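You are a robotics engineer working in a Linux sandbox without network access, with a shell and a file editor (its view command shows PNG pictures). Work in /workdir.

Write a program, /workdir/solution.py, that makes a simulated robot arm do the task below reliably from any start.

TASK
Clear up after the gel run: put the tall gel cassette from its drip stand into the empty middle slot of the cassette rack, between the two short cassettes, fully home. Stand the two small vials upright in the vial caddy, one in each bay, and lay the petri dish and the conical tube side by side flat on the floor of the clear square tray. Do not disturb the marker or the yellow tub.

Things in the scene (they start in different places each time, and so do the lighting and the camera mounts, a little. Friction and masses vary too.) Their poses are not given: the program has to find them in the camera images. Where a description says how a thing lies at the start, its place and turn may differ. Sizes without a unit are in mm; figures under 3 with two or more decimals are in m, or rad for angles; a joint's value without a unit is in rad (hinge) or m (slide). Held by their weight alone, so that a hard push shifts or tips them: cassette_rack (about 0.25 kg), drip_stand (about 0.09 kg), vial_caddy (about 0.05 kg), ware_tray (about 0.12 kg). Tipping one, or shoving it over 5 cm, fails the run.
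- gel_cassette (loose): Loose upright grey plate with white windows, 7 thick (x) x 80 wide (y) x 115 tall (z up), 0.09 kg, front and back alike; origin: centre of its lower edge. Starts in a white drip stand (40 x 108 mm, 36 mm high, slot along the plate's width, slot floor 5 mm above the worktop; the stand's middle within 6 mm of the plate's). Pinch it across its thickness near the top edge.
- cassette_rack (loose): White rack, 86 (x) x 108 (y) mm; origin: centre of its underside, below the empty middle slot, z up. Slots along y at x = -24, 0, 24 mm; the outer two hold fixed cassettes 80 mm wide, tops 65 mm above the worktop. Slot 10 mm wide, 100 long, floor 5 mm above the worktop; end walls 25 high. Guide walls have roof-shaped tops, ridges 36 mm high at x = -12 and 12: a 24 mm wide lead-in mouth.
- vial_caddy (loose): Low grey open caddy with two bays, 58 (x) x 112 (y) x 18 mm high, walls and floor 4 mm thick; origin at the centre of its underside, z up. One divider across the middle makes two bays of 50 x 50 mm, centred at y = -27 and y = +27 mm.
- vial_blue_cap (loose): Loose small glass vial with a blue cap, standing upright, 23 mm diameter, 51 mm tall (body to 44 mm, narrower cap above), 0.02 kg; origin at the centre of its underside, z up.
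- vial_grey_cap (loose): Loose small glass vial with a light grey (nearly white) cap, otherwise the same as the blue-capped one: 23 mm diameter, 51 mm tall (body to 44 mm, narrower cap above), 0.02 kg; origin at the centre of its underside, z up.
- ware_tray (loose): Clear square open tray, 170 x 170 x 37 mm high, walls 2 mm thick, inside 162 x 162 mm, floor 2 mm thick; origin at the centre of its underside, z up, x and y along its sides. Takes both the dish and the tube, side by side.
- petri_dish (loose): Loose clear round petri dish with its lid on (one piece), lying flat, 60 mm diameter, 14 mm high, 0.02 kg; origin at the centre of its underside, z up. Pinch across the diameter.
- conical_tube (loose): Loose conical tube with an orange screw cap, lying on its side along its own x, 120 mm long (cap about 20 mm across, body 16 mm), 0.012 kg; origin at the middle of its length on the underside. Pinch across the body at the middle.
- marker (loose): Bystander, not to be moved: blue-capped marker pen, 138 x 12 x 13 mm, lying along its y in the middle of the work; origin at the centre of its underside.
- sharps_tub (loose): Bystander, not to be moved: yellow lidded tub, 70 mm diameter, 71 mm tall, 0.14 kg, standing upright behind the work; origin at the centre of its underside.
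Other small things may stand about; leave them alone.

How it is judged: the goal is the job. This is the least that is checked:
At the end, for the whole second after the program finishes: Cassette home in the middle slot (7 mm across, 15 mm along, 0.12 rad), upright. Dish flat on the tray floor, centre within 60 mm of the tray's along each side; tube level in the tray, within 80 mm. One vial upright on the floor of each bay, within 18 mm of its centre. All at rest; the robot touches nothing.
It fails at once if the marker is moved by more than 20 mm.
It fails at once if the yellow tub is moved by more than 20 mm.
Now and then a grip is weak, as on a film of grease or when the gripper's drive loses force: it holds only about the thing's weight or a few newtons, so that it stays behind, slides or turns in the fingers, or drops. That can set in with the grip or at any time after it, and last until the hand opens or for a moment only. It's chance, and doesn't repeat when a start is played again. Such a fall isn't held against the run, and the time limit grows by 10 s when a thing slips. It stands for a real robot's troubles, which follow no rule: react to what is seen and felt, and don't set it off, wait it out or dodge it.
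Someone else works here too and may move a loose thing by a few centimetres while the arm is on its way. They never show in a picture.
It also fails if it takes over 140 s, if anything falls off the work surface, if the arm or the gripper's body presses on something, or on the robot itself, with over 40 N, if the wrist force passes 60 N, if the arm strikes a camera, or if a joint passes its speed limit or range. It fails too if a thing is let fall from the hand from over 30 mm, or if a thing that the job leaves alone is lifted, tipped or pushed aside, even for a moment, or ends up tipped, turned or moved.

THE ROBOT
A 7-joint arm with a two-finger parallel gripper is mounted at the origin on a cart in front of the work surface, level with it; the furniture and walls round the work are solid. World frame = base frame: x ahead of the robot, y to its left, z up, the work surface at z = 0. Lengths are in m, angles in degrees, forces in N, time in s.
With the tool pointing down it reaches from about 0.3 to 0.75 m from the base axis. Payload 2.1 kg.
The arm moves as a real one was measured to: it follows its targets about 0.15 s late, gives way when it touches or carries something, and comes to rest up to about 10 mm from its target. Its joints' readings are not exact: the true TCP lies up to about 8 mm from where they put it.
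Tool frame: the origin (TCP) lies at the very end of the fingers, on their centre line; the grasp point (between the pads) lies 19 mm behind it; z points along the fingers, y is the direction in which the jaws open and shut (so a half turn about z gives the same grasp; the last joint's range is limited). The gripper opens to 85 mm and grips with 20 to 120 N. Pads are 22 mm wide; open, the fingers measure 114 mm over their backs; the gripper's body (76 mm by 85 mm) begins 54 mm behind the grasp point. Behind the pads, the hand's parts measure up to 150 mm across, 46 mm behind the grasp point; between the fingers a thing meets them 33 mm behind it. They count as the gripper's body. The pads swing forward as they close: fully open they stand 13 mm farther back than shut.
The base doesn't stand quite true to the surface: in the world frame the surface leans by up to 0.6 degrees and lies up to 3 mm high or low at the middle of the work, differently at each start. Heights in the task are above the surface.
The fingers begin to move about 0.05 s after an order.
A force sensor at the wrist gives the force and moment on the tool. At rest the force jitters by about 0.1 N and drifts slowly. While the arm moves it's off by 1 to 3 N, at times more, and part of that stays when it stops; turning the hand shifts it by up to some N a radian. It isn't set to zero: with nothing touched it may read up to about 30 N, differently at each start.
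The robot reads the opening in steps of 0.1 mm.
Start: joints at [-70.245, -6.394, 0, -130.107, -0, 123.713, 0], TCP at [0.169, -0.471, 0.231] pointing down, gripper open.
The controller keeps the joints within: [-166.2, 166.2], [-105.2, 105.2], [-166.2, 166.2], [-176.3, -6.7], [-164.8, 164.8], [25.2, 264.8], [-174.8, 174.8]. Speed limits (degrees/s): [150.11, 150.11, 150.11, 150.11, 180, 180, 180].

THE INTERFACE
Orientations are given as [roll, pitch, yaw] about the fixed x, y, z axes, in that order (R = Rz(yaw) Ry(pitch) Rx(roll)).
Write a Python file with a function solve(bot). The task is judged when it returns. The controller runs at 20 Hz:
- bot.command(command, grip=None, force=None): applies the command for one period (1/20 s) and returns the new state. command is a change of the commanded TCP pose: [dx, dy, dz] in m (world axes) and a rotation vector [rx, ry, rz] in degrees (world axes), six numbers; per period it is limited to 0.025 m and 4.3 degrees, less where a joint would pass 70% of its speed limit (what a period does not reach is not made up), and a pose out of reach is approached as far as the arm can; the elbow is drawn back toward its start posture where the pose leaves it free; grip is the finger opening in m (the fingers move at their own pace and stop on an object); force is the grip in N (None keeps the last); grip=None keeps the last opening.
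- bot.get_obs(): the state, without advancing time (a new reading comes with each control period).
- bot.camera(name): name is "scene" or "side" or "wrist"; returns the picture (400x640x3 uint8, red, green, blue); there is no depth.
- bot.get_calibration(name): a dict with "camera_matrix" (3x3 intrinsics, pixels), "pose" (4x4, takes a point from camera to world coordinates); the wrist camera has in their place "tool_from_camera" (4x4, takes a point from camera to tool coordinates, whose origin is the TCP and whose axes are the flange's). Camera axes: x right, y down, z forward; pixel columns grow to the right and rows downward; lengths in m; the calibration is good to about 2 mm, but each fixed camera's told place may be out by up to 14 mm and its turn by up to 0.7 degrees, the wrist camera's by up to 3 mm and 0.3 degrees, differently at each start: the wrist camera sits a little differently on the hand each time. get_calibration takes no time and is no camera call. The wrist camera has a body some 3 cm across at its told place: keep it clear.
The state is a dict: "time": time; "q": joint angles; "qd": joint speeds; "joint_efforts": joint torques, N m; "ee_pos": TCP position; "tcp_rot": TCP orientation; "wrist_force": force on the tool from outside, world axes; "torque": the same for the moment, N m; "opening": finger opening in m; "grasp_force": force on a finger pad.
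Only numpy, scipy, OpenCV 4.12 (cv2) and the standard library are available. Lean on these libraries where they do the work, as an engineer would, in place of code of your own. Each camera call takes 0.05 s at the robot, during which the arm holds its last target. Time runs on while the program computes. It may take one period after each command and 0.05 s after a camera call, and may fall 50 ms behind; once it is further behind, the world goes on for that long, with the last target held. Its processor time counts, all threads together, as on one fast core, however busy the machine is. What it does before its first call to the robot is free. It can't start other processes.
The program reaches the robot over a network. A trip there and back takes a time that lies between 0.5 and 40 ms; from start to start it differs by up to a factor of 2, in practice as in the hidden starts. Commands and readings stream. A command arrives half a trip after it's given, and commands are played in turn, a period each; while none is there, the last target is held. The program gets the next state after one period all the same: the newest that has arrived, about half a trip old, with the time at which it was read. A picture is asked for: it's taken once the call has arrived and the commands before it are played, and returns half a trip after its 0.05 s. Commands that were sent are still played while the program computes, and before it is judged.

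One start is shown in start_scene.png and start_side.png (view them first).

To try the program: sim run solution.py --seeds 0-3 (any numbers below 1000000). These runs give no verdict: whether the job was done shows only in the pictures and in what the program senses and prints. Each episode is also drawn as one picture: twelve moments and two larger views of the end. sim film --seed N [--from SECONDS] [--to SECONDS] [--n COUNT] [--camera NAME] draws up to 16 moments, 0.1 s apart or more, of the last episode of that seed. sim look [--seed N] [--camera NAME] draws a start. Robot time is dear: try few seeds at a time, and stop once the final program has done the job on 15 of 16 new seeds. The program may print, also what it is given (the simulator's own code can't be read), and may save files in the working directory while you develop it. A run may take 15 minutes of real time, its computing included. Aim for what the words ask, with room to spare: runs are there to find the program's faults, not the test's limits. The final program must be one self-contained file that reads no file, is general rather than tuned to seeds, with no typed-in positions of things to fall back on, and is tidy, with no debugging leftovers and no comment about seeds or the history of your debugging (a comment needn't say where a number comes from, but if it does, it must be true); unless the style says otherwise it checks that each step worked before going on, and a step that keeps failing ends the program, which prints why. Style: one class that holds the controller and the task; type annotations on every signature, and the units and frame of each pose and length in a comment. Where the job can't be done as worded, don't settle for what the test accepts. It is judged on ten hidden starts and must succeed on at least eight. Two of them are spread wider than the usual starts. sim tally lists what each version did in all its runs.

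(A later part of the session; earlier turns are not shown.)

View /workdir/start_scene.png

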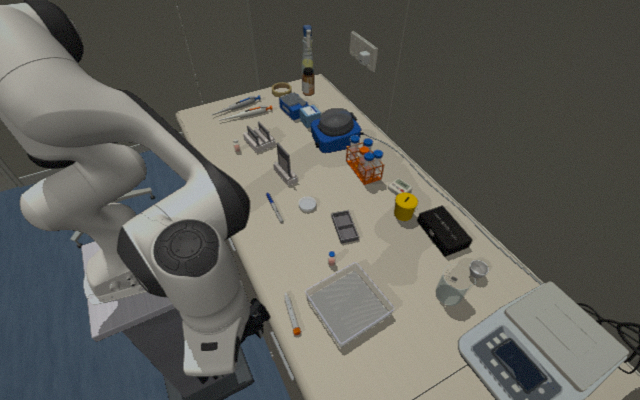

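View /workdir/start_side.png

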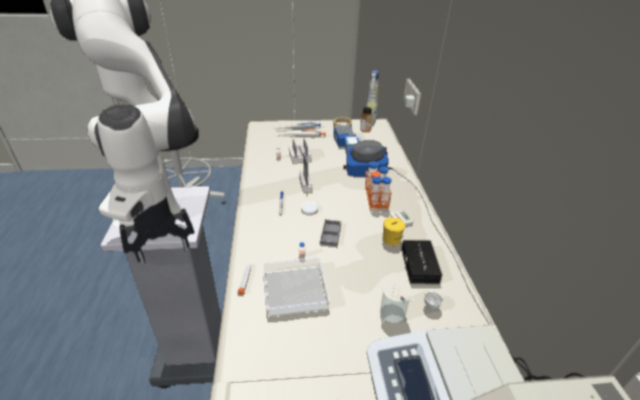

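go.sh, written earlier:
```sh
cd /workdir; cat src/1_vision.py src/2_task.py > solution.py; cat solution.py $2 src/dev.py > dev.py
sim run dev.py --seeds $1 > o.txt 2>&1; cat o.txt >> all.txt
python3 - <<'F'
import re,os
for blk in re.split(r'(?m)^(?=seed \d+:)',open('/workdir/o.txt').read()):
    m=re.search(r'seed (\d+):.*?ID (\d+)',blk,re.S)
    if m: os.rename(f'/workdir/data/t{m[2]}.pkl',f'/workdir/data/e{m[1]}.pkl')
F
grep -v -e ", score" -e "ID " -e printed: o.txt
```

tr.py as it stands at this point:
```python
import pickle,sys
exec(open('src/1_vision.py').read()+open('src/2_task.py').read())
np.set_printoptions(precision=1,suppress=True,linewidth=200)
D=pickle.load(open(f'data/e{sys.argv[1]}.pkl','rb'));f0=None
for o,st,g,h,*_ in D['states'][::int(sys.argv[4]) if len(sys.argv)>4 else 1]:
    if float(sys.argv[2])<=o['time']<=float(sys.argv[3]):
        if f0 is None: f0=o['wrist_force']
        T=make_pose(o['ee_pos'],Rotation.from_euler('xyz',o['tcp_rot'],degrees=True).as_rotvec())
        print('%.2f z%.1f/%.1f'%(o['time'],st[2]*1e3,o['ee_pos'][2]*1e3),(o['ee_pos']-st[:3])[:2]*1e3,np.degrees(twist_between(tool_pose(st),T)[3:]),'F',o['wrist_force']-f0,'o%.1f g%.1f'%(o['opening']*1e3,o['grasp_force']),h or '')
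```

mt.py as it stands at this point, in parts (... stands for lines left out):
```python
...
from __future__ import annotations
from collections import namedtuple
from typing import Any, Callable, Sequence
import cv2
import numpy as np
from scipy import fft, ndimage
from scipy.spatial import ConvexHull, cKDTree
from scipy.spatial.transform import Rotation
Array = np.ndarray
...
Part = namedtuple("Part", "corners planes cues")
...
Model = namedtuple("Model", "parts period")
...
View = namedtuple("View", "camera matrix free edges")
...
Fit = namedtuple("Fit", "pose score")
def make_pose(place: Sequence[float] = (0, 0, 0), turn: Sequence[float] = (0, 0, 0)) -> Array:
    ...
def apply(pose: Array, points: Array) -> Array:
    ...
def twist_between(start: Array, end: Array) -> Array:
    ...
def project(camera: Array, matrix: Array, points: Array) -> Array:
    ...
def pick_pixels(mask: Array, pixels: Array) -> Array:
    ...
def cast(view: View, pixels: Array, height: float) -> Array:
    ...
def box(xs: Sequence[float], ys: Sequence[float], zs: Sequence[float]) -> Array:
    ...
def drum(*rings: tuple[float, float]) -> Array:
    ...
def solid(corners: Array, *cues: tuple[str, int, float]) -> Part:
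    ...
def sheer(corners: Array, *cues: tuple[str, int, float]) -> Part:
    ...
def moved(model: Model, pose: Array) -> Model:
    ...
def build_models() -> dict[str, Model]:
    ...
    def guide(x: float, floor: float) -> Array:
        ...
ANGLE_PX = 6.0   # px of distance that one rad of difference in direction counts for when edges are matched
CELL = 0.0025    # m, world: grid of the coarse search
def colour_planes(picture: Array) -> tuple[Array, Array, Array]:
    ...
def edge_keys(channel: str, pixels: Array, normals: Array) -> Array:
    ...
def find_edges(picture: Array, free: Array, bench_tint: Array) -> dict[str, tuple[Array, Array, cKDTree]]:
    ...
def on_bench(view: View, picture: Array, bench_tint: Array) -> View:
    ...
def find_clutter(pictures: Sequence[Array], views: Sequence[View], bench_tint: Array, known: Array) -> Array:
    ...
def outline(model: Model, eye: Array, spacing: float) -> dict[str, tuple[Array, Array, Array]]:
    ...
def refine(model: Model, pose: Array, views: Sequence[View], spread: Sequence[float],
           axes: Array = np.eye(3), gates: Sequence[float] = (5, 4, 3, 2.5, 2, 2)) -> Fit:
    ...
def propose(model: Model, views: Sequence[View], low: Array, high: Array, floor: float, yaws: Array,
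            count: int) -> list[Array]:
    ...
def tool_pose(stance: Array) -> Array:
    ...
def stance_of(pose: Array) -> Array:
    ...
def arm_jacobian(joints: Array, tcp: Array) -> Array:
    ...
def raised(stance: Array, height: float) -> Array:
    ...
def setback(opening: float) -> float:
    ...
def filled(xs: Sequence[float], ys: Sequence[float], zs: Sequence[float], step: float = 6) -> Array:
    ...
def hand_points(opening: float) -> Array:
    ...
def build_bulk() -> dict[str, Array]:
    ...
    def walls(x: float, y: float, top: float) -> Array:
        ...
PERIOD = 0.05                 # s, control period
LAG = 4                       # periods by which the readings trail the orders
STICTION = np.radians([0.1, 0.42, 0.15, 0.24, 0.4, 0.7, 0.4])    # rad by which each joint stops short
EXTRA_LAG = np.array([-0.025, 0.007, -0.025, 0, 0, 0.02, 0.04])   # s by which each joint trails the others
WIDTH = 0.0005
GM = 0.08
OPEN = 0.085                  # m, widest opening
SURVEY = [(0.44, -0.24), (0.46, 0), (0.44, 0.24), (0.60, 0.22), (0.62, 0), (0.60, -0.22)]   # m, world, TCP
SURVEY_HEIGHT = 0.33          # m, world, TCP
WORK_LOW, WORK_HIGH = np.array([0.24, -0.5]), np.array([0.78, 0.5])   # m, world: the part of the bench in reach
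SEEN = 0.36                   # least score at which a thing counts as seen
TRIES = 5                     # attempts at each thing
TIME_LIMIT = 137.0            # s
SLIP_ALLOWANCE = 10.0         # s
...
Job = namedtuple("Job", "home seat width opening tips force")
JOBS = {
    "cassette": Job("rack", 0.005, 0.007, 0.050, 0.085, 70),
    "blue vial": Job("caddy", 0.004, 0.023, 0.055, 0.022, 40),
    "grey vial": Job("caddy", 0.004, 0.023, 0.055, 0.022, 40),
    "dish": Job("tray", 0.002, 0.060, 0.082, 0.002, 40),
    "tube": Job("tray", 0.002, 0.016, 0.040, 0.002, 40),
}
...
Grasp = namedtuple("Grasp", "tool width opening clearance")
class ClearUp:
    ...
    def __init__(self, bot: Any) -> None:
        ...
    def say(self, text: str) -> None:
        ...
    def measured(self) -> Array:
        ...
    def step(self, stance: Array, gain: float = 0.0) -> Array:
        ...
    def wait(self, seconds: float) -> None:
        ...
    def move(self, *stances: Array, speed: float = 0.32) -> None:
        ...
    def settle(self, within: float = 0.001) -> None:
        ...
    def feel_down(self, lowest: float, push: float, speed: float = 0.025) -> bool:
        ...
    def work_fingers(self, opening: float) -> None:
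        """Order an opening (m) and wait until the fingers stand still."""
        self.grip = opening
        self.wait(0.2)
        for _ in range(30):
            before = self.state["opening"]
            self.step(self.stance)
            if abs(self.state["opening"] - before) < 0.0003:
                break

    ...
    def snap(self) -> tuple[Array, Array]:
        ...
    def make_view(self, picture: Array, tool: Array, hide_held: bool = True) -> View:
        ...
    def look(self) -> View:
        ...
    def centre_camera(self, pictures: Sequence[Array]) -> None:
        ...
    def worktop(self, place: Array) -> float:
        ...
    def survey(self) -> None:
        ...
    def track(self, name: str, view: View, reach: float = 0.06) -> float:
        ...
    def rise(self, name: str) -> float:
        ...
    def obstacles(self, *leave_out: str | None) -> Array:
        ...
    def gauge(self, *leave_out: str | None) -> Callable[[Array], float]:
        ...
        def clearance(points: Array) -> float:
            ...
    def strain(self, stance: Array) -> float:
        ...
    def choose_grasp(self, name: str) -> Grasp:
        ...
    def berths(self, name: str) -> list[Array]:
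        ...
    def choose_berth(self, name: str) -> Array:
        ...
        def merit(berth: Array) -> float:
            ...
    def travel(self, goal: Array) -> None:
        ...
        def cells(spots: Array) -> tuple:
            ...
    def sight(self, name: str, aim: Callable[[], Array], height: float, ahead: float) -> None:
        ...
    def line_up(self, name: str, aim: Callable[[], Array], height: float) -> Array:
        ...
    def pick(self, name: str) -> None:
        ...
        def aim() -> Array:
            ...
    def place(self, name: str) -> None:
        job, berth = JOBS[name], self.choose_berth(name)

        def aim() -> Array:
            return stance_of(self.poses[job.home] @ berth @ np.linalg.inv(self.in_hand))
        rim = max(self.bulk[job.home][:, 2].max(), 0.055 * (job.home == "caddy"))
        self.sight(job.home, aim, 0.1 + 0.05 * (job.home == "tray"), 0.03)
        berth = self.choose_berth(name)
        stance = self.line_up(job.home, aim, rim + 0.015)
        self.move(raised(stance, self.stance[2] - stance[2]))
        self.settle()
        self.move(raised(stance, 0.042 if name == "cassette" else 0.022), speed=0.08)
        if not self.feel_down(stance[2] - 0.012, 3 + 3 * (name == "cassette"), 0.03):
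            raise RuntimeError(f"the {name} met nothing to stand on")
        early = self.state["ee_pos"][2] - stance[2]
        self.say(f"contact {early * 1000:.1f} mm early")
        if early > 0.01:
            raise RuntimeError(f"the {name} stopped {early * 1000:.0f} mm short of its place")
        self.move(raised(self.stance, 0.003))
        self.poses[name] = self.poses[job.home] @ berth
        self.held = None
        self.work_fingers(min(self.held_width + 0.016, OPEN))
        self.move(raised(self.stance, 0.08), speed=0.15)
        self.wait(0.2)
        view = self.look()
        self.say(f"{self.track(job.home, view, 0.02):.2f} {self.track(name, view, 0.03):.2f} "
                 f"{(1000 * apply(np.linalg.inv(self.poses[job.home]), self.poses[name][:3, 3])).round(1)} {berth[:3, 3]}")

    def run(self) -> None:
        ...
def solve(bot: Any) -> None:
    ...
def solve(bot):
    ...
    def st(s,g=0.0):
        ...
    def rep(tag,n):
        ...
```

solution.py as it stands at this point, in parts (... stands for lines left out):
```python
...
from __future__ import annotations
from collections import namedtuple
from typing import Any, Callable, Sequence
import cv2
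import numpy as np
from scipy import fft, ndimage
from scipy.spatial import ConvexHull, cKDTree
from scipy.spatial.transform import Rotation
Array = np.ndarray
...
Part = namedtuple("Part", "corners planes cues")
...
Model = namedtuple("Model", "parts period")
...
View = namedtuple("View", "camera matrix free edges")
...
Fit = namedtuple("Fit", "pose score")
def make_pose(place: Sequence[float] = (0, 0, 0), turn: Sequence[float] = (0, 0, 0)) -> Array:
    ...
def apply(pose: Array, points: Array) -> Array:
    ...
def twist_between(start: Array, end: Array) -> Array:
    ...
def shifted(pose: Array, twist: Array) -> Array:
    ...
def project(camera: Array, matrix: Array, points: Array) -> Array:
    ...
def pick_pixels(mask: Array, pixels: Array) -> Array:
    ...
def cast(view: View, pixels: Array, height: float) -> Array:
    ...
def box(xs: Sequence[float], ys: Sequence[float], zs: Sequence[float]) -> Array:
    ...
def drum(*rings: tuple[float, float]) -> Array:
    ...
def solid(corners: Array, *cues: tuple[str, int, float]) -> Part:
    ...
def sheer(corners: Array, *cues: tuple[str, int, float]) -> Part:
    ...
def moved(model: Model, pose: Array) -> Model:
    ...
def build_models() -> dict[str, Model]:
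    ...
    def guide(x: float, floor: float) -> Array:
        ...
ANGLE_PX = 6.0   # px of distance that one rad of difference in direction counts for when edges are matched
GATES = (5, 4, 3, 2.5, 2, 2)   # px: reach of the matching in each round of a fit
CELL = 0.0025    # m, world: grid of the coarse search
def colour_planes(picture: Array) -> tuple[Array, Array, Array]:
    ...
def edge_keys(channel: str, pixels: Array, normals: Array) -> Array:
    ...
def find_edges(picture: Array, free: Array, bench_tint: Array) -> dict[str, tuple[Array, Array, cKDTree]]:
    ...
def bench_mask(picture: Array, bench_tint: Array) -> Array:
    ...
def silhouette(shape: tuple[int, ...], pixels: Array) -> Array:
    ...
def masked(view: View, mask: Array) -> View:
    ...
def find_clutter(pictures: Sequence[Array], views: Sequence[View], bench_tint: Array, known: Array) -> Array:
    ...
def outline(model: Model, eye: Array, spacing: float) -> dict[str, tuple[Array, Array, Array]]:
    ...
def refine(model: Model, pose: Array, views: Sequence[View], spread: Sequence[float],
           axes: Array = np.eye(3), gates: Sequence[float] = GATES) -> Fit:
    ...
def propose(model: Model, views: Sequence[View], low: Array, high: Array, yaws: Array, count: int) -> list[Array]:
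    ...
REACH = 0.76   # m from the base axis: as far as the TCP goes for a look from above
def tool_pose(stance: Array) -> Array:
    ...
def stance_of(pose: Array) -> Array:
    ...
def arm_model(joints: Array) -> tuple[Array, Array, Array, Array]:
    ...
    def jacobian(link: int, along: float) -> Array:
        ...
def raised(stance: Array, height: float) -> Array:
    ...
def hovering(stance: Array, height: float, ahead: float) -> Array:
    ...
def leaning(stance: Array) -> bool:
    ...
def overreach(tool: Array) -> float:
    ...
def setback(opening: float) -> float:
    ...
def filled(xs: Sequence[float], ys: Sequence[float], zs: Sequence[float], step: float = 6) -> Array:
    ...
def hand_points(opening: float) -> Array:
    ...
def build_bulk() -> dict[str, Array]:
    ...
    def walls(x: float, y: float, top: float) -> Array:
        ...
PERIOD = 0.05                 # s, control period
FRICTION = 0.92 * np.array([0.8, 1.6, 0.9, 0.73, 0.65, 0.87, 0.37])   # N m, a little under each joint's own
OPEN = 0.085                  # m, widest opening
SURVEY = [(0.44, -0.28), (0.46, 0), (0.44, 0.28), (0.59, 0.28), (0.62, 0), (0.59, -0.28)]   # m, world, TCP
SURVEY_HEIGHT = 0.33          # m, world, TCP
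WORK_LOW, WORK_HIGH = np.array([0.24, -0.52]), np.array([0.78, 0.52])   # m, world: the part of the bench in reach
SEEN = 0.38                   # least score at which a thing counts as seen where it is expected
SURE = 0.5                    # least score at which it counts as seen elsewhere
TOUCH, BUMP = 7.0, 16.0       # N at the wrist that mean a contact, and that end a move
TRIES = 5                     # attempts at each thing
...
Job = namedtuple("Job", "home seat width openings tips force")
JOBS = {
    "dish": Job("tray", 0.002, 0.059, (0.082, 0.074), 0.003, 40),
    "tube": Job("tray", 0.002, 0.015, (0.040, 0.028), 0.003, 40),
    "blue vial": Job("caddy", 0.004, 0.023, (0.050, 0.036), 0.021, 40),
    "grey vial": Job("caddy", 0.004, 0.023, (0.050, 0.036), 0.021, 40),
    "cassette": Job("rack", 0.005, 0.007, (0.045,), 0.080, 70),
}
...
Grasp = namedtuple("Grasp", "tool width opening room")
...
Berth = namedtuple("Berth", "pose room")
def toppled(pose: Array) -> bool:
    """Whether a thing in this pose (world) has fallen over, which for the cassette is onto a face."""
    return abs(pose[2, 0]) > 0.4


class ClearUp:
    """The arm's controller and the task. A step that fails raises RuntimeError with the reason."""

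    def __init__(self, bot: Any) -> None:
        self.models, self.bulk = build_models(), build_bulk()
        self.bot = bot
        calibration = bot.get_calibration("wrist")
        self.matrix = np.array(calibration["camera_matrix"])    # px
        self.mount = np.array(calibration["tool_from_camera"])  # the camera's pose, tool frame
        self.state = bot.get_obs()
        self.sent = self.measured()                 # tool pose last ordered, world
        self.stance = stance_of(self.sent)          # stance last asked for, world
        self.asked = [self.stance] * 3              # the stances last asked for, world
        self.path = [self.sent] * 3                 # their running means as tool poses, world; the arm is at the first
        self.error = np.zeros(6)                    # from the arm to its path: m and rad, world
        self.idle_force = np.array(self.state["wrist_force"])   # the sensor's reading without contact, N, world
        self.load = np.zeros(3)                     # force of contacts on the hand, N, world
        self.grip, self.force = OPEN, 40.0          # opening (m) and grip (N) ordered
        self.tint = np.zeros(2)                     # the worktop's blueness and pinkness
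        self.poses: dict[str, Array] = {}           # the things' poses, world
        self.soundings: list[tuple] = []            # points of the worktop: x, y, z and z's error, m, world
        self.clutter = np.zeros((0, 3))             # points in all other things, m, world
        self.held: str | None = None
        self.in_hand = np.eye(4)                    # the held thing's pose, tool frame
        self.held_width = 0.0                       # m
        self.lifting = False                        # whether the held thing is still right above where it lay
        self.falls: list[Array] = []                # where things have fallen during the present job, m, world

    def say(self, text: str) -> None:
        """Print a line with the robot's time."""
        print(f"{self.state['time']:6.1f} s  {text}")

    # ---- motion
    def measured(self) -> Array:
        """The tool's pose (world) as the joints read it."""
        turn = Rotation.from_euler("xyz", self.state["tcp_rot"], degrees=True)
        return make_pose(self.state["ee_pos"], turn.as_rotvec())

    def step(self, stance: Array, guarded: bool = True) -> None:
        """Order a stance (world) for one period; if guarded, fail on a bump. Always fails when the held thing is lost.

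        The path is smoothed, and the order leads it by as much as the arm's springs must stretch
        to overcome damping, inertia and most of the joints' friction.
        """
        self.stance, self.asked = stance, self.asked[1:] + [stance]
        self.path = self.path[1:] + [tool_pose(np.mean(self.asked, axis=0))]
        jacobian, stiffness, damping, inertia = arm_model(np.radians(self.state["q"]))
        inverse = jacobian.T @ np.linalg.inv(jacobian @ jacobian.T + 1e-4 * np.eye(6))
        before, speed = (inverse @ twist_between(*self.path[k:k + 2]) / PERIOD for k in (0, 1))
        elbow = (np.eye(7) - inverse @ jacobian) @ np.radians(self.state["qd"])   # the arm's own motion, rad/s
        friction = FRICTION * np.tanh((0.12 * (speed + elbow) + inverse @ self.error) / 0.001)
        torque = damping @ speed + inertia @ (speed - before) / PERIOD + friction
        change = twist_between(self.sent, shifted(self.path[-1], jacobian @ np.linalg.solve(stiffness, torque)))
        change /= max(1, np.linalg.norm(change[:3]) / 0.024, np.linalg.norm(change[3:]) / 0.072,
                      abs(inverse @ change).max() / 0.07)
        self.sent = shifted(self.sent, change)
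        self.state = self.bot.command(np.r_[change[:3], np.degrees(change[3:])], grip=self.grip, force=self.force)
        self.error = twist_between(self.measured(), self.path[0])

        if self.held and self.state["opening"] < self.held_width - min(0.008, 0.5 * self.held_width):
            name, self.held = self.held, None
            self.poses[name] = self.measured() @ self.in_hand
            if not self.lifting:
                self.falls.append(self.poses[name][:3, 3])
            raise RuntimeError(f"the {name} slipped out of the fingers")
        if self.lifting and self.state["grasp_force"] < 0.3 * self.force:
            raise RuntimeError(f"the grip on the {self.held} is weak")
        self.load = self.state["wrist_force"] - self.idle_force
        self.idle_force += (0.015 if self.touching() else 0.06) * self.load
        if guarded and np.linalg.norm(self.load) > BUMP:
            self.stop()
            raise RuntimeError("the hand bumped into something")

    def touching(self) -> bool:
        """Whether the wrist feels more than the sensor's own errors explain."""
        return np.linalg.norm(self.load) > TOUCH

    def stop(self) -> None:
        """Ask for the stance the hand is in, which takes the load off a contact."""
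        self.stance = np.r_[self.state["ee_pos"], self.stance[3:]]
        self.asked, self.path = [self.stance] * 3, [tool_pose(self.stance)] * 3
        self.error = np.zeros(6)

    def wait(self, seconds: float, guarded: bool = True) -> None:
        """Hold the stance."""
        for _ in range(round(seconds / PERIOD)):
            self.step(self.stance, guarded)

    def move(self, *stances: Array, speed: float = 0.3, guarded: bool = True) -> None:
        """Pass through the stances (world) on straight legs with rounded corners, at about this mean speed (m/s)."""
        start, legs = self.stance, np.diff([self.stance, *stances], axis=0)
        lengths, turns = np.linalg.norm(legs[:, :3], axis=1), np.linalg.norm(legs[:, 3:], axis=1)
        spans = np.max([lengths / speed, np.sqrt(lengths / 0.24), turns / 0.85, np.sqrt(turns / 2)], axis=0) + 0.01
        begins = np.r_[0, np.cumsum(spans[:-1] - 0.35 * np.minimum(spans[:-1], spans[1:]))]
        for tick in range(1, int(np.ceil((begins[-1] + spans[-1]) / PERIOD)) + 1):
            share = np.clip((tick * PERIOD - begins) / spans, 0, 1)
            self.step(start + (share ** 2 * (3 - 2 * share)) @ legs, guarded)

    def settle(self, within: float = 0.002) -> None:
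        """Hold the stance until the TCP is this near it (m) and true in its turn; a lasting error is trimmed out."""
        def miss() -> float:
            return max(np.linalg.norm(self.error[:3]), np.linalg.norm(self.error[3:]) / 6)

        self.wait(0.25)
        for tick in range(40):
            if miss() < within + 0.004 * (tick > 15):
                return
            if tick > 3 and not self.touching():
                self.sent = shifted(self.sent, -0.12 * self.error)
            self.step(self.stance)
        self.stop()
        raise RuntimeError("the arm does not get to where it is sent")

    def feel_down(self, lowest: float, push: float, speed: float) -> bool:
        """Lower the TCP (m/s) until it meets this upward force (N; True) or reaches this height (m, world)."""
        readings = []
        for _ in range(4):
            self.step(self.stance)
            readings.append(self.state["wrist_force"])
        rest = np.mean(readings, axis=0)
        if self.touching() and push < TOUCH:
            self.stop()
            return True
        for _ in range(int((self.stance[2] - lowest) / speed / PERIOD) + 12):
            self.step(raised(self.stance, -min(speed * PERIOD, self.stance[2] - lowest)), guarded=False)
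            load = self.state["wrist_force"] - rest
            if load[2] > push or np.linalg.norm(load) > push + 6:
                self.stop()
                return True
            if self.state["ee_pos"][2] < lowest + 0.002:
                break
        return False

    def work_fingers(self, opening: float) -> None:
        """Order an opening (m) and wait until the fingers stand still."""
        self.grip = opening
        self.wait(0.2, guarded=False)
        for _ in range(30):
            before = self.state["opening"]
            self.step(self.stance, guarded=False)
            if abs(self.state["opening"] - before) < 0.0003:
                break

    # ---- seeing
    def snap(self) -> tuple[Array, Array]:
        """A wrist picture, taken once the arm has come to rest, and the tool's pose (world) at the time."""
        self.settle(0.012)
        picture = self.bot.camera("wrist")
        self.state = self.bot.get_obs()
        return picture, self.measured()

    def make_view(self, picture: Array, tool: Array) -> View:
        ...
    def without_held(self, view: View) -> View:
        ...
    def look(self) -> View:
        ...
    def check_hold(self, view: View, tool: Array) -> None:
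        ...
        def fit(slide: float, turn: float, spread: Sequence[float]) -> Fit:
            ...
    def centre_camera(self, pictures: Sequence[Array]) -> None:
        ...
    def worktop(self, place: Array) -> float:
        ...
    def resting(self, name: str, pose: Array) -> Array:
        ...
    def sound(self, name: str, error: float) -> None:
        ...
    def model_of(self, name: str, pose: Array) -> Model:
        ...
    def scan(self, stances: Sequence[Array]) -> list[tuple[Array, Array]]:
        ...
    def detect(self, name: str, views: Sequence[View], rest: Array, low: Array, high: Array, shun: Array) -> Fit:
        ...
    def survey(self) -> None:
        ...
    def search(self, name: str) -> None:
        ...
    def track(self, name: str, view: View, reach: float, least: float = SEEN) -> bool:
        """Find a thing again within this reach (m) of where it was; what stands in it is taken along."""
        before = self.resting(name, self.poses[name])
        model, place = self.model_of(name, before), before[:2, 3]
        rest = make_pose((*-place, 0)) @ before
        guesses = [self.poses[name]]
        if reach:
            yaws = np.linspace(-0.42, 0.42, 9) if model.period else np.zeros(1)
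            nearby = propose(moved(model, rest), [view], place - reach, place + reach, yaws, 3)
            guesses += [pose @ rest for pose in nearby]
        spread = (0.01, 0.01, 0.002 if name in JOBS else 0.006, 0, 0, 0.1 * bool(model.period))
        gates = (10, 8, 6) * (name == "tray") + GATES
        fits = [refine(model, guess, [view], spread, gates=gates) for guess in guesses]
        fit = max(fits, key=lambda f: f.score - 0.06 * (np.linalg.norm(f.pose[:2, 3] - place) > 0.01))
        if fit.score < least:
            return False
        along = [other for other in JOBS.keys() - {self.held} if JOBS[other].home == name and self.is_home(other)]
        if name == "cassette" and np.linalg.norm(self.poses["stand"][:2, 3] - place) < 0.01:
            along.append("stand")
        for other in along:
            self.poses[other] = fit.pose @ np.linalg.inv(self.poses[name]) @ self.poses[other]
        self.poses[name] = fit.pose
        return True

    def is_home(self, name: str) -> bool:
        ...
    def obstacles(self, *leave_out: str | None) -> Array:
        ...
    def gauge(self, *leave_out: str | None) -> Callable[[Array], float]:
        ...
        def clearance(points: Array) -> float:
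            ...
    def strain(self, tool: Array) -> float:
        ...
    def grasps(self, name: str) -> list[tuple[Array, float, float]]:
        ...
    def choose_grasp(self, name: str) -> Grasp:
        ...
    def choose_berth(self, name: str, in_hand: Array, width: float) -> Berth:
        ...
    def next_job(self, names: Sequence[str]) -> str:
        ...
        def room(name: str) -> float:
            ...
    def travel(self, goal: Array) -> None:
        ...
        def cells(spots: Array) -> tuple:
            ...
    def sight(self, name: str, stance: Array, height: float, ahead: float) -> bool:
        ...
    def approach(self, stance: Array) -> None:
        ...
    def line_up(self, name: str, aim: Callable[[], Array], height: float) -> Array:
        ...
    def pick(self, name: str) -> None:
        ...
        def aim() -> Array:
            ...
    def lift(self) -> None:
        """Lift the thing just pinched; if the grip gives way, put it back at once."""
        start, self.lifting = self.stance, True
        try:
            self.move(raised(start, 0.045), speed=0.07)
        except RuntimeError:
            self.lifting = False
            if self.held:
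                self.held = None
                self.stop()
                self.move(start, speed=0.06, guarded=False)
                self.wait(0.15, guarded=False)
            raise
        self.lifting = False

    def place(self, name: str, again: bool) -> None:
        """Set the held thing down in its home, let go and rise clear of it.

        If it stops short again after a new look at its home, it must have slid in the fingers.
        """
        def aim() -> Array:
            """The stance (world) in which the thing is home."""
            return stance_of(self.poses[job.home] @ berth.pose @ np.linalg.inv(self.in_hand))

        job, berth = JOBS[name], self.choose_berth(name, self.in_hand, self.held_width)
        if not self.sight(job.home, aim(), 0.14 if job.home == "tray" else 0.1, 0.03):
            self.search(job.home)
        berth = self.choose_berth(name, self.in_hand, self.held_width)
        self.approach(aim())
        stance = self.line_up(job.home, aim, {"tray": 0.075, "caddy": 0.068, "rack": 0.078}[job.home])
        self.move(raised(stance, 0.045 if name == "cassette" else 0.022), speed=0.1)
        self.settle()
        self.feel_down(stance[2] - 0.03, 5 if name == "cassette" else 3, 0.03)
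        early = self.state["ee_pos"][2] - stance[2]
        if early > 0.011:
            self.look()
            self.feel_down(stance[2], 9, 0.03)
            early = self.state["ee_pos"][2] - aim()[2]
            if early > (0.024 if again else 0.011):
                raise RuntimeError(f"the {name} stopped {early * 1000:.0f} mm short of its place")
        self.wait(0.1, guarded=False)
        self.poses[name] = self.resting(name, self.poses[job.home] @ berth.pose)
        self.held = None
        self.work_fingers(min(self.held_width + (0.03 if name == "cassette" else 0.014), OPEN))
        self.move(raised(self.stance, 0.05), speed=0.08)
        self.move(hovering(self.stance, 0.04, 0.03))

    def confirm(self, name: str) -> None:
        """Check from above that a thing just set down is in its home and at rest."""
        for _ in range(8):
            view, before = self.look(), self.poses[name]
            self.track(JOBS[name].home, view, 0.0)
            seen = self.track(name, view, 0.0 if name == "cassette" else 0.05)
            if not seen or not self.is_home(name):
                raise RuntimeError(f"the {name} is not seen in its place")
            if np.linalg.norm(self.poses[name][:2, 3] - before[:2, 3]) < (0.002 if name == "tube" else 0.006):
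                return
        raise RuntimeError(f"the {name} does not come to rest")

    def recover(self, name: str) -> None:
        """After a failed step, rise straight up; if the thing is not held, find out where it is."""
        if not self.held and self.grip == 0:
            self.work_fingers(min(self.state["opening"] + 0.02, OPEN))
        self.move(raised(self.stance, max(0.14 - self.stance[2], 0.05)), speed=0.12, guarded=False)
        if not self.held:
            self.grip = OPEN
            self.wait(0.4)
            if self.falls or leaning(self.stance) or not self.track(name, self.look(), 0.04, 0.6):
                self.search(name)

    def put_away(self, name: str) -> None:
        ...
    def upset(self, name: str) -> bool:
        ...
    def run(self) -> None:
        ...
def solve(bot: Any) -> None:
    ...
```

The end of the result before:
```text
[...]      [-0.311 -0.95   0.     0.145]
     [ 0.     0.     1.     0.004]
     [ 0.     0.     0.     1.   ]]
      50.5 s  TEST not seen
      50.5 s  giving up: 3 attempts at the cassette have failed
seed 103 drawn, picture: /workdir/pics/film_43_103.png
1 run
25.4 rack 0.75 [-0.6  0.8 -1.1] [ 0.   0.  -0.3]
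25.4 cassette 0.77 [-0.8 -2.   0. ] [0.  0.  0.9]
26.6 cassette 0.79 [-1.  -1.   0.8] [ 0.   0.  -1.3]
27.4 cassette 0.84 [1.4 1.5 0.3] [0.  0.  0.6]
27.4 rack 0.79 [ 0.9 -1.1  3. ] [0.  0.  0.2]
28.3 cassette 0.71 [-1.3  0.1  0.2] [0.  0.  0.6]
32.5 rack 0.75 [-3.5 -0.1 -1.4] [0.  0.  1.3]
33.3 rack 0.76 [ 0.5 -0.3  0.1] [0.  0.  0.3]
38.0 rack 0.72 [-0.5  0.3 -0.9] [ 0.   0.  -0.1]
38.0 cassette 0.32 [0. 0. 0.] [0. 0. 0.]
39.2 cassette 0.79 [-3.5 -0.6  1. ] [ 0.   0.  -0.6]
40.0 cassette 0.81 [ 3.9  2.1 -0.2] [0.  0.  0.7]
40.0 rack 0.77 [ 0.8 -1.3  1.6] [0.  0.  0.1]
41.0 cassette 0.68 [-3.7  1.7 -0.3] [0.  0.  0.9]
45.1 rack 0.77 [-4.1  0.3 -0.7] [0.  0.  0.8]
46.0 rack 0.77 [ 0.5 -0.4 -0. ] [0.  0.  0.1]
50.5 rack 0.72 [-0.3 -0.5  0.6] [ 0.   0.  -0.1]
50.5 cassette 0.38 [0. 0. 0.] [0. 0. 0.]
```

```bash
cd /workdir; python3 tr.py 103 33.3 38 2; python3 - <<'F'
import pickle,cv2,numpy as np
D=pickle.load(open('data/e103.pkl','rb'))
I=[cv2.resize(im[40:340,220:420,::-1],None,fx=1.6,fy=1.6) for im,o in D['shots'] if o['time']>25][:10]
cv2.imwrite('m.png',np.vstack([np.hstack(I[:5]),np.hstack(I[5:])]))
F
```

View /workdir/m.png

View /workdir/pics/film_43_103.png

```text
33.50 z157.9/162.8 [-1.   1.9] [ 0.3  0.2 -0. ] F [0. 0. 0.] o6.1 g68.8 cassette
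33.60 z145.8/160.9 [-1.9  1.7] [ 0.3  0.3 -0.1] F [-0.2 -0.3  1.3] o6.1 g68.8 cassette
33.70 z134.4/151.5 [-2.   1.5] [ 0.2  0.3 -0.3] F [-0.3 -1.2  0.7] o6.1 g68.8 cassette
33.80 z130.7/136.7 [-2.2  1.3] [ 0.2  0.4 -0.3] F [-0.7 -0.6 -0.8] o6.1 g68.8 cassette
33.90 z130.7/126.7 [-1.9  1.2] [ 0.1  0.5 -0.3] F [ 0.4 -0.3 -1.5] o6.1 g68.8 cassette
34.00 z130.7/126.5 [-1.3  1.4] [ 0.2  0.4 -0.2] F [ 0.3 -0.3 -0.4] o6.1 g68.8 cassette
34.10 z130.7/129.5 [-0.4  1.7] [ 0.2  0.2 -0.2] F [ 0.1 -0.2  0.2] o6.1 g68.8 cassette
34.20 z130.7/130.6 [-0.   1.8] [ 0.3  0.1 -0.2] F [-0.1 -0.4  0.2] o6.1 g68.8 cassette
34.30 z130.7/130.3 [-0.5  1.7] [ 0.3  0.1 -0.2] F [ 0.1 -0.4 -0.2] o6.1 g68.8 cassette
34.40 z129.2/130.0 [-0.8  1.6] [ 0.2  0.2 -0.2] F [-0.2 -0.3 -0.2] o6.1 g68.8 cassette
34.50 z126.2/129.7 [-0.9  1.5] [ 0.2  0.2 -0.2] F [-0.1 -0.4  0.3] o6.1 g68.8 cassette
34.60 z123.2/127.3 [-1.3  1.4] [ 0.2  0.3 -0.2] F [ 0.1 -0.1  0.3] o6.1 g68.8 cassette
34.70 z120.2/123.2 [-1.5  1.3] [ 0.2  0.4 -0.2] F [ 0.1 -0.2  0.1] o6.1 g68.8 cassette
34.80 z117.2/119.6 [-1.5  1.3] [ 0.2  0.4 -0.2] F [ 0.  -0.6  0.3] o6.1 g68.8 cassette
34.90 z114.2/116.6 [-1.3  1.4] [ 0.1  0.4 -0.2] F [-0.1 -0.3  0.3] o6.1 g68.8 cassette
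35.00 z111.2/113.9 [-1.3  1.3] [ 0.1  0.4 -0.2] F [-0.  -0.3  0. ] o6.1 g68.8 cassette
35.10 z108.2/111.1 [-1.4  1.3] [ 0.1  0.4 -0.2] F [-0.  -0.4 -0.1] o6.1 g68.8 cassette
35.20 z105.2/108.4 [-1.3  1.3] [ 0.1  0.3 -0.2] F [ 0.  -0.3  0.3] o6.1 g68.8 cassette
35.30 z102.2/105.3 [-1.2  1.2] [ 0.1  0.3 -0.2] F [ 0.1 -0.3  0.2] o6.1 g68.8 cassette
35.40 z99.2/102.2 [-1.2  1.2] [ 0.1  0.3 -0.2] F [ 0.4 -0.2  0. ] o6.1 g68.8 cassette
35.50 z96.2/99.1 [-1.1  1.2] [ 0.1  0.3 -0.2] F [ 0.4 -0.4 -0.3] o6.1 g68.8 cassette
35.60 z93.2/96.1 [-1.1  1.2] [ 0.1  0.3 -0.2] F [ 0.1 -0.1  0.1] o6.1 g68.8 cassette
35.70 z90.2/93.2 [-1.   1.2] [ 0.1  0.3 -0.2] F [-0.2 -0.5  0.5] o6.1 g68.8 cassette
35.80 z87.2/90.2 [-1.   1.2] [ 0.1  0.3 -0.2] F [-0.1 -0.3  0. ] o6.1 g68.8 cassette
35.90 z84.2/87.3 [-1.   1.1] [ 0.1  0.3 -0.2] F [ 0.2 -0.4  0.1] o6.1 g68.8 cassette
36.00 z81.2/86.6 [-0.4  1.3] [ 0.1  0.2 -0.2] F [-0.7  0.1  3.9] o6.1 g69.4 cassette
36.10 z86.6/86.5 [-0. -0.] [ 0.1  0.2 -0.2] F [-1.6  0.6  7.6] o6.1 g70.1 cassette
36.20 z86.6/86.7 [0.1 0.1] [ 0.2  0.1 -0.2] F [-0.7 -0.3  3.2] o6.1 g69.3 
36.30 z86.6/86.5 [-0.1  0. ] [ 0.2  0.2 -0.2] F [-0.2 -0.3  0.9] o18.2 g0.0 
36.40 z86.6/86.4 [-0.2 -0. ] [ 0.2  0.2 -0.2] F [-0.1 -0.4  0.8] o33.1 g0.0 
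36.50 z86.6/86.4 [-0.2 -0. ] [ 0.1  0.2 -0.2] F [-0.1 -0.3  0.9] o36.2 g0.0 
36.60 z89.9/86.5 [-0.2 -0. ] [ 0.2  0.2 -0.2] F [-0.1 -0.2  0.7] o36.2 g0.0 
36.70 z98.3/87.3 [-0.  0.] [ 0.2  0.1 -0.2] F [ 0.2 -0.3  0. ] o36.2 g0.0 
36.80 z109.5/93.0 [-0.4 -0.1] [ 0.2  0.2 -0.2] F [-0.9 -0.4 -0.8] o36.2 g0.0 
36.90 z121.1/104.7 [0.3 0.3] [ 0.2  0.2 -0.2] F [ 0.3 -0.6 -0.3] o36.2 g0.0 
37.00 z130.8/118.2 [0.7 0.5] [ 0.2  0.1 -0.2] F [ 0.1 -0.1  0.7] o36.2 g0.0 
37.10 z136.2/129.7 [0.2 0.5] [ 0.2  0.1 -0.2] F [ 0.1 -0.2  1. ] o36.2 g0.0 
37.20 z137.9/136.4 [-0.6 -0.6] [ 0.3  0.1 -0.2] F [-0.3 -0.8  2. ] o36.2 g0.0 
37.30 z146.3/138.0 [ 1.4 -6.5] [ 0.3  0.  -0.1] F [-0.1 -0.8 -0.1] o36.2 g0.0 
37.40 z158.7/140.5 [  3.3 -11.8] [ 0.3  0.2 -0. ] F [ 0.2 -0.6 -1.3] o36.2 g0.0 
37.50 z170.4/151.9 [  4.1 -10.4] [0.3 0.3 0.1] F [ 0.5 -0.5  0.7] o36.2 g0.0 
37.60 z176.4/167.0 [ 2.6 -3.9] [0.4 0.2 0.1] F [-0.2 -0.7  1.3] o36.2 g0.0 
37.70 z176.6/177.7 [-0.3  2.4] [0.5 0.1 0.2] F [-0.4  0.9  1.7] o36.2 g0.0 
37.80 z176.6/179.3 [-1.4  2.3] [0.4 0.1 0.1] F [0.6 0.2 1.1] o36.2 g0.0 
37.90 z176.6/176.8 [-1.7  0.6] [ 0.4  0.3 -0.1] F [ 0.1 -0.7  0.8] o36.2 g0.0
```

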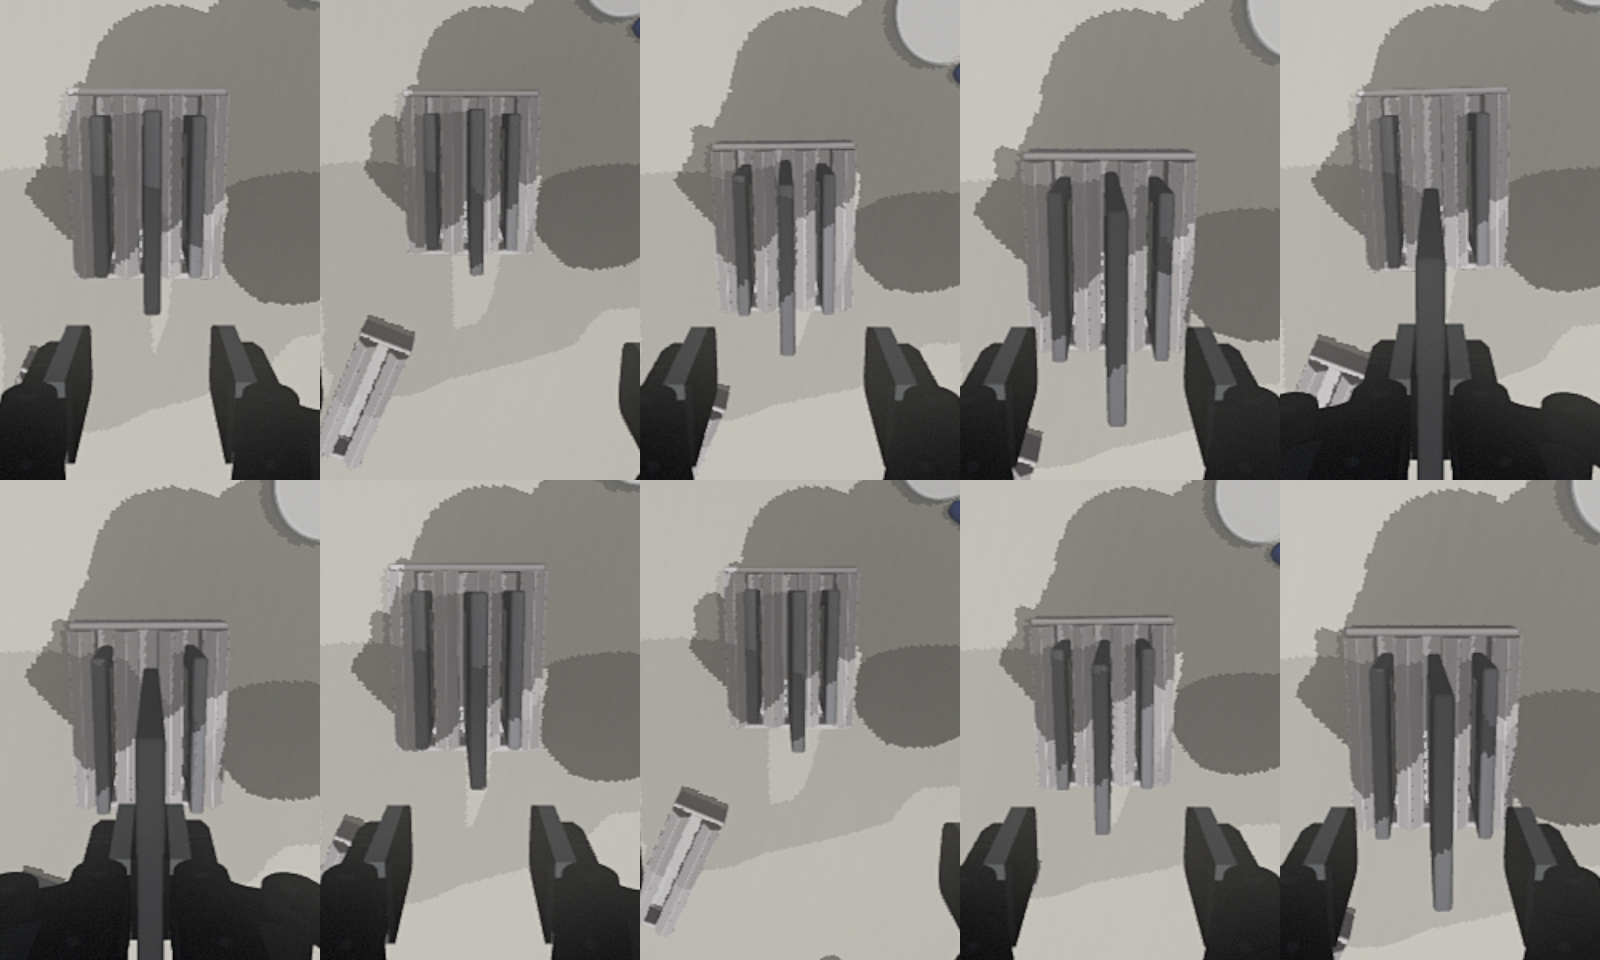

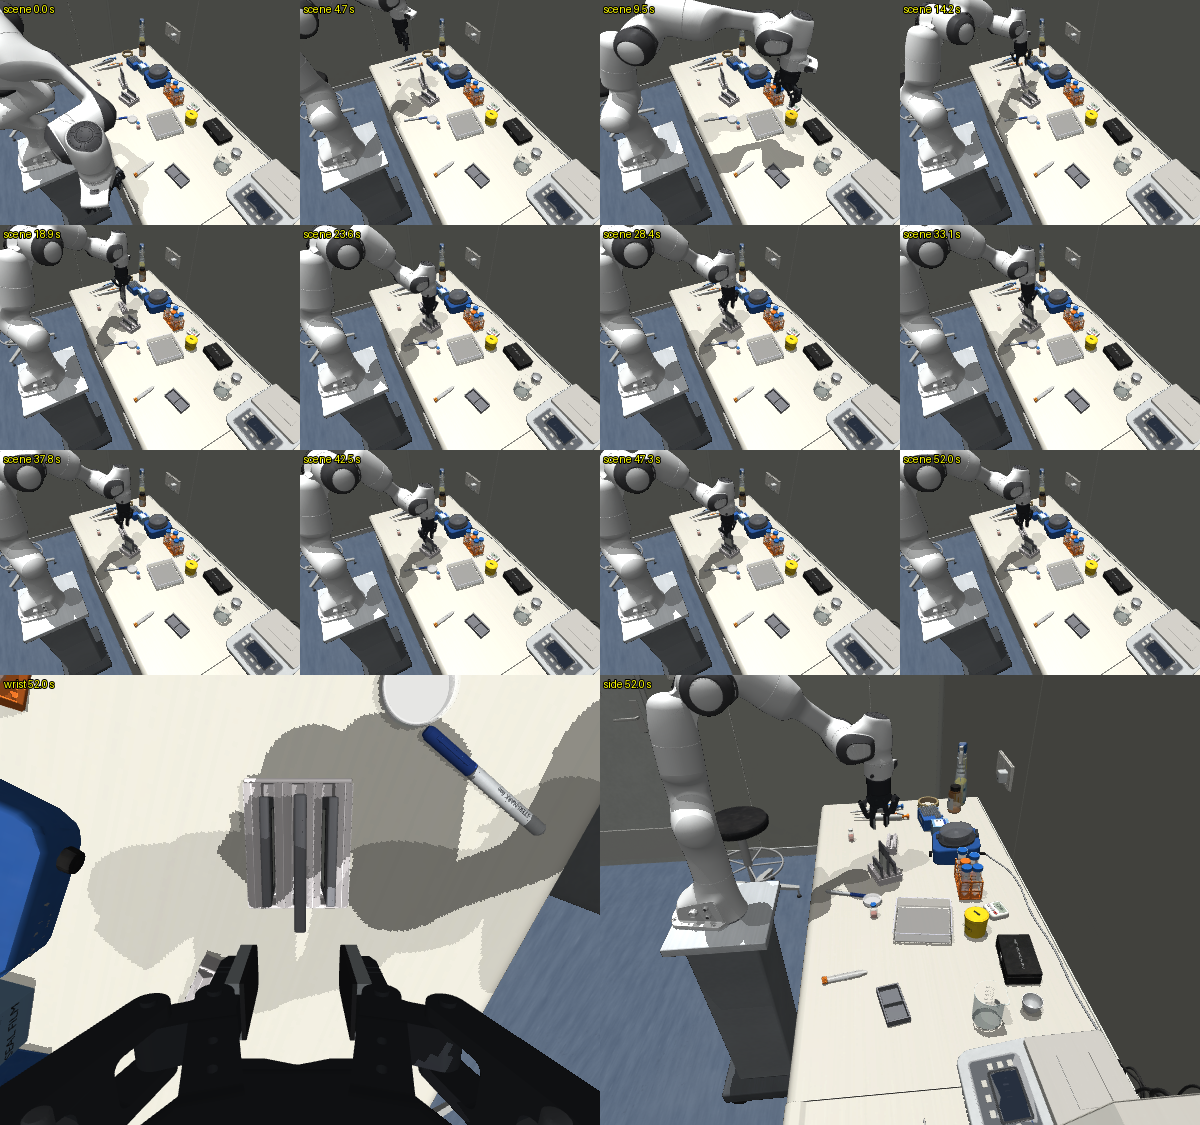

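```bash
cd /workdir; sim film --seed 103 --from 50.4 --to 51.9 --n 16 --camera wrist; sim film --seed 100 --from 74.1 --to 75.6 --n 16 --camera wrist;  sim film --seed 101 --from 80.2 --to 81.7 --n 16 --camera wrist; sim film --seed 102 --from 79.95 --to 81.45 --n 16 --camera wrist; cat > rock.py <<'F'
import cv2,sys,numpy as np
out=[]
for f in sys.argv[1:]:
    im=cv2.imread(f); h,w=im.shape[0]//4,im.shape[1]//4
    T=[im[r*h:(r+1)*h,c*w:(c+1)*w] for r in range(4) for c in range(4)]
    out.append(cv2.resize(np.vstack([t[85:91,110:190] for t in T]),None,fx=4,fy=6,interpolation=cv2.INTER_CUBIC))
cv2.imwrite('m.png',np.hstack(out))
F
python3 rock.py $(ls -t pics/part_* | head -4 | tac)
```

View /workdir/m.png

```text
picture: /workdir/pics/part_2_103.png
picture: /workdir/pics/part_3_100.png
picture: /workdir/pics/part_4_101.png
picture: /workdir/pics/part_5_102.png
```

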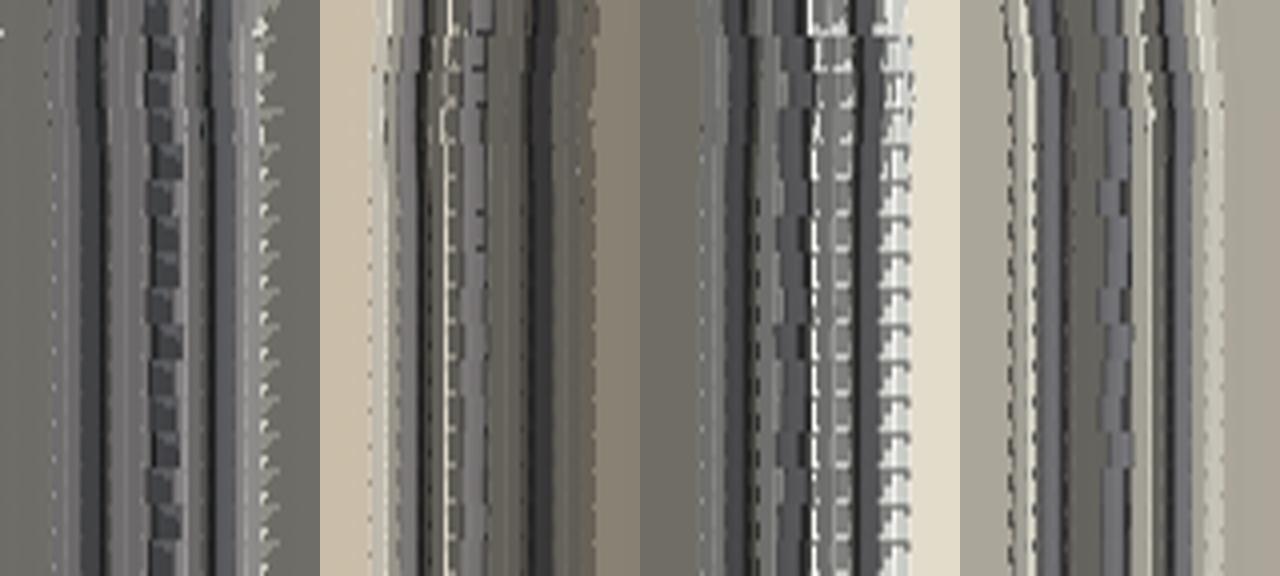

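```bash
cd /workdir; python3 - <<'F'
p='src/2_task.py'; s=open(p).read()
def rep(a,b,n=1):
    global s
    assert s.count(a)==n,(a,s.count(a))
    s=s.replace(a,b)
rep('''        self.held = None
        self.work_fingers(min(self.held_width + (0.03''','''        self.held = None
        for self.grip in self.held_width + np.arange(0, 0.008, 0.00025 if name == "cassette" else 0.001):
            self.step(self.stance, guarded=False)   # slowly, so that the thing rights itself without rocking
        self.work_fingers(min(self.held_width + (0.03''')
rep("        for self.grip in self.held_width + np.arange(0, 0.008, 0.00025 if name == \"cassette\" else 0.001):\n",
    "        for gap in np.arange(0, 0.008, 0.00025 if name == \"cassette\" else 0.001):\n            self.grip = min(self.held_width + gap, OPEN)\n")
a=s.index('    def confirm('); b=s.index('    def recover(')
s=s[:a]+'''    def sway(self, name: str) -> float:
        """How far (m, world) a thing moves during a quick run of pictures."""
        shots = []
        for _ in range(4):
            self.step(self.stance)
            shots.append(self.shoot())
        fits = [refine(self.models[name], self.poses[name], [self.make_view(*shot)], (0.005, 0.005, 0, 0, 0, 0))
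                for shot in shots]
        return np.ptp([fit.pose[:2, 3] for fit in fits], axis=0).max()

    def confirm(self, name: str) -> None:
        """Check from above that a thing just set down is in its home and at rest."""
        for _ in range(10):
            view = self.look()
            self.track(JOBS[name].home, view, 0.0)
            if not self.track(name, view, 0.0 if name == "cassette" else 0.05) or not self.is_home(name):
                raise RuntimeError(f"the {name} is not seen in its place")
            if self.sway(name) < STILL:
                return
        raise RuntimeError(f"the {name} does not come to rest")

'''+s[b:]
rep('''    def snap(self) -> tuple[Array, Array]:
        """A wrist picture, taken once the arm has come to rest, and the tool's pose (world) at the time."""
        self.settle(0.012)
        picture = self.bot.camera("wrist")
        self.state = self.bot.get_obs()
        return picture, self.measured()
''','''    def shoot(self) -> tuple[Array, Array]:
        """A wrist picture and the tool's pose (world) at the time."""
        picture = self.bot.camera("wrist")
        self.state = self.bot.get_obs()
        return picture, self.measured()

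    def snap(self) -> tuple[Array, Array]:
        """A wrist picture and the tool's pose (world), once the arm has come to rest."""
        self.settle(0.012)
        return self.shoot()
''')
rep('''TRIES = 5 ''','''STILL = 0.0006                # m that a thing at rest may seem to move from picture to picture
TRIES = 5 ''')
rep('''        fits = [refine(model, guess, [view], spread, gates=gates) for guess in guesses]
''','''        fits = [refine(model, guess, [view], spread, gates=gates) for guess in guesses]
        if max(fit.score for fit in fits) < 0.55:   # perhaps caught on a neighbouring edge
            fits += [refine(model, self.poses[name] @ make_pose((x, 0, 0)), [view], spread) for x in (-0.003, 0.003)]
''')
open(p,'w').write(s)
F
cat > src/one.py <<'F'

_sway = ClearUp.sway
def sway(self, n):
    r = [_sway(self, n) for _ in range(3)]; self.say(f'sway {n} {np.round(np.array(r)*1000, 2)}'); return r[-1]
ClearUp.sway = sway
F
bash go.sh 101,103 src/one.py | grep -v "found the"
```

```text
seed 101: stopped at 98.67 s: the program stopped with an error, or used up its computing time (98.67 s, 5.76 s of it while the program computed)
  peaks (forces smoothed over 0.04 s; joint_speed as a share of its limit): {'wrist_N': 14.3, 'joint_speed': 0.43}
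    Traceback (most recent call last):
      File "/workdir/dev.py", line 1203, in solve
        pickle.dump(rec, open(f'/workdir/data/t{i}.pkl', 'wb'))
        ~~~~~~~~~~~^^^^^^^^^^^^^^^^^^^^^^^^^^^^^^^^^^^^^^^^^^^^
    OSError: [Errno 27] File too large
      27.9 s  sway dish [0.59 0.07 0.07]
      27.9 s  the dish is in the tray
      46.6 s  sway tube [0.38 0.36 0.27]
      46.6 s  the tube is in the tray
      61.1 s  sway blue vial [0.43 0.05 0.03]
      61.1 s  the blue vial is in the caddy
      66.2 s  the grip on the grey vial is weak
      81.1 s  sway grey vial [0.44 0.16 0.22]
      81.1 s  the grey vial is in the caddy
      98.4 s  sway cassette [0.28 0.13 0.06]
      98.4 s  the cassette is in the rack
      98.4 s  all is put away
seed 103: stopped at 95.81 s: the program stopped with an error, or used up its computing time (95.81 s, 6.06 s of it while the program computed)
  peaks (forces smoothed over 0.04 s; joint_speed as a share of its limit): {'wrist_N': 13.86, 'joint_speed': 0.5}; upsets: ['cassette_rack was moved 18 mm at 12.4 s']
    Traceback (most recent call last):
      File "/workdir/dev.py", line 1203, in solve
        pickle.dump(rec, open(f'/workdir/data/t{i}.pkl', 'wb'))
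        ~~~~~~~~~~~^^^^^^^^^^^^^^^^^^^^^^^^^^^^^^^^^^^^^^^^^^^^
    OSError: [Errno 27] File too large
      25.7 s  sway dish [0.3  0.11 0.11]
      25.7 s  the dish is in the tray
      40.5 s  sway tube [0.61 0.07 0.07]
      40.5 s  the tube is in the tray
      54.4 s  sway blue vial [0.53 0.06 0.06]
      54.4 s  the blue vial is in the caddy
      71.9 s  sway grey vial [0.43 0.17 0.13]
      71.9 s  the grey vial is in the caddy
      79.0 s  the grip on the cassette is weak
      95.5 s  sway cassette [0.33 0.07 0.05]
      95.5 s  the cassette is in the rack
      95.5 s  all is put away
seed 101 drawn, picture: /workdir/pics/film_45_101.png
seed 103 drawn, picture: /workdir/pics/film_45_103.png
2 run
```

```bash
cd /workdir; grep -o "contact [-0-9.]* mm" all.txt | awk '{print $2}' | sort -n | tr '\n' ' '; python3 - <<'F'
p='src/2_task.py'; s=open(p).read()
def rep(a,b,n=1):
    global s
    assert s.count(a)==n,(a,s.count(a))
    s=s.replace(a,b)
rep("self.feel_down(stance[2] - 0.03, 5 if","self.feel_down(stance[2] - 0.013, 5 if")
rep('''rights itself without rocking
''','''rights itself without rocking
        # A thing that slides in the fingers lets them sink; opened down there, they would wedge in its home.
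        self.move(raised(self.stance, max(stance[2] - self.stance[2], 0)), speed=0.05)
''')
rep('''        shots = []
        for _ in range(4):
            self.step(self.stance)
            shots.append(self.shoot())''','''        self.wait(0.2)
        shots = []
        for _ in range(4):
            self.step(self.stance)
            shots.append(self.shoot())''')
rep("STILL = 0.0006 ","STILL = 0.0005 ")
open(p,'w').write(s)
F
cat src/1_vision.py src/2_task.py > solution.py; sed -n '/def place/,/def sway/p' solution.py
```

```text
-6.9 -6.4 -4.9 -4.4 -4.2 -4.0 -4.0 -3.9 -3.8 -3.7 -3.7 -3.6 -2.9 -2.6 -2.5 -2.3 -1.8 -1.5 -1.5 -1.1 -0.7 -0.6 -0.6 -0.3 0.1 0.1 0.2 0.2 0.4 0.5 0.5 0.6 0.6 1.4 2.0 2.4 2.5 3.6 3.8 3.8 3.9 4.0 4.0 4.0 4.0 4.0 4.3 4.5 4.8 4.8 5.0 5.2 5.3 5.4 5.7 6.0 6.1 7.7 8.1 8.2 9.0 11.3 12.0 12.6     def place(self, name: str, again: bool) -> None:
        """Set the held thing down in its home, let go and rise clear of it.

        If it stops short again after a new look at its home, it must have slid in the fingers.
        """
        def aim() -> Array:
            """The stance (world) in which the thing is home."""
            return stance_of(self.poses[job.home] @ berth.pose @ np.linalg.inv(self.in_hand))

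        job, berth = JOBS[name], self.choose_berth(name, self.in_hand, self.held_width)
        if not self.sight(job.home, aim(), 0.14 if job.home == "tray" else 0.1, 0.03):
            self.search(job.home)
        berth = self.choose_berth(name, self.in_hand, self.held_width)
        self.approach(aim())
        stance = self.line_up(job.home, aim, {"tray": 0.075, "caddy": 0.068, "rack": 0.078}[job.home])
        self.move(raised(stance, 0.045 if name == "cassette" else 0.022), speed=0.1)
        self.settle()
        self.feel_down(stance[2] - 0.013, 5 if name == "cassette" else 3, 0.03)
        early = self.state["ee_pos"][2] - stance[2]
        if early > 0.011:
            self.look()
            self.feel_down(stance[2], 9, 0.03)
            early = self.state["ee_pos"][2] - aim()[2]
            if early > (0.024 if again else 0.011):
                raise RuntimeError(f"the {name} stopped {early * 1000:.0f} mm short of its place")
        self.wait(0.1, guarded=False)
        self.poses[name] = self.resting(name, self.poses[job.home] @ berth.pose)
        self.held = None
        for gap in np.arange(0, 0.008, 0.00025 if name == "cassette" else 0.001):
            self.grip = min(self.held_width + gap, OPEN)
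            self.step(self.stance, guarded=False)   # slowly, so that the thing rights itself without rocking
        # A thing that slides in the fingers lets them sink; opened down there, they would wedge in its home.
        self.move(raised(self.stance, max(stance[2] - self.stance[2], 0)), speed=0.05)
        self.work_fingers(min(self.held_width + (0.03 if name == "cassette" else 0.014), OPEN))
        self.move(raised(self.stance, 0.05), speed=0.08)
        self.move(hovering(self.stance, 0.04, 0.03))

    def sway(self, name: str) -> float:
```

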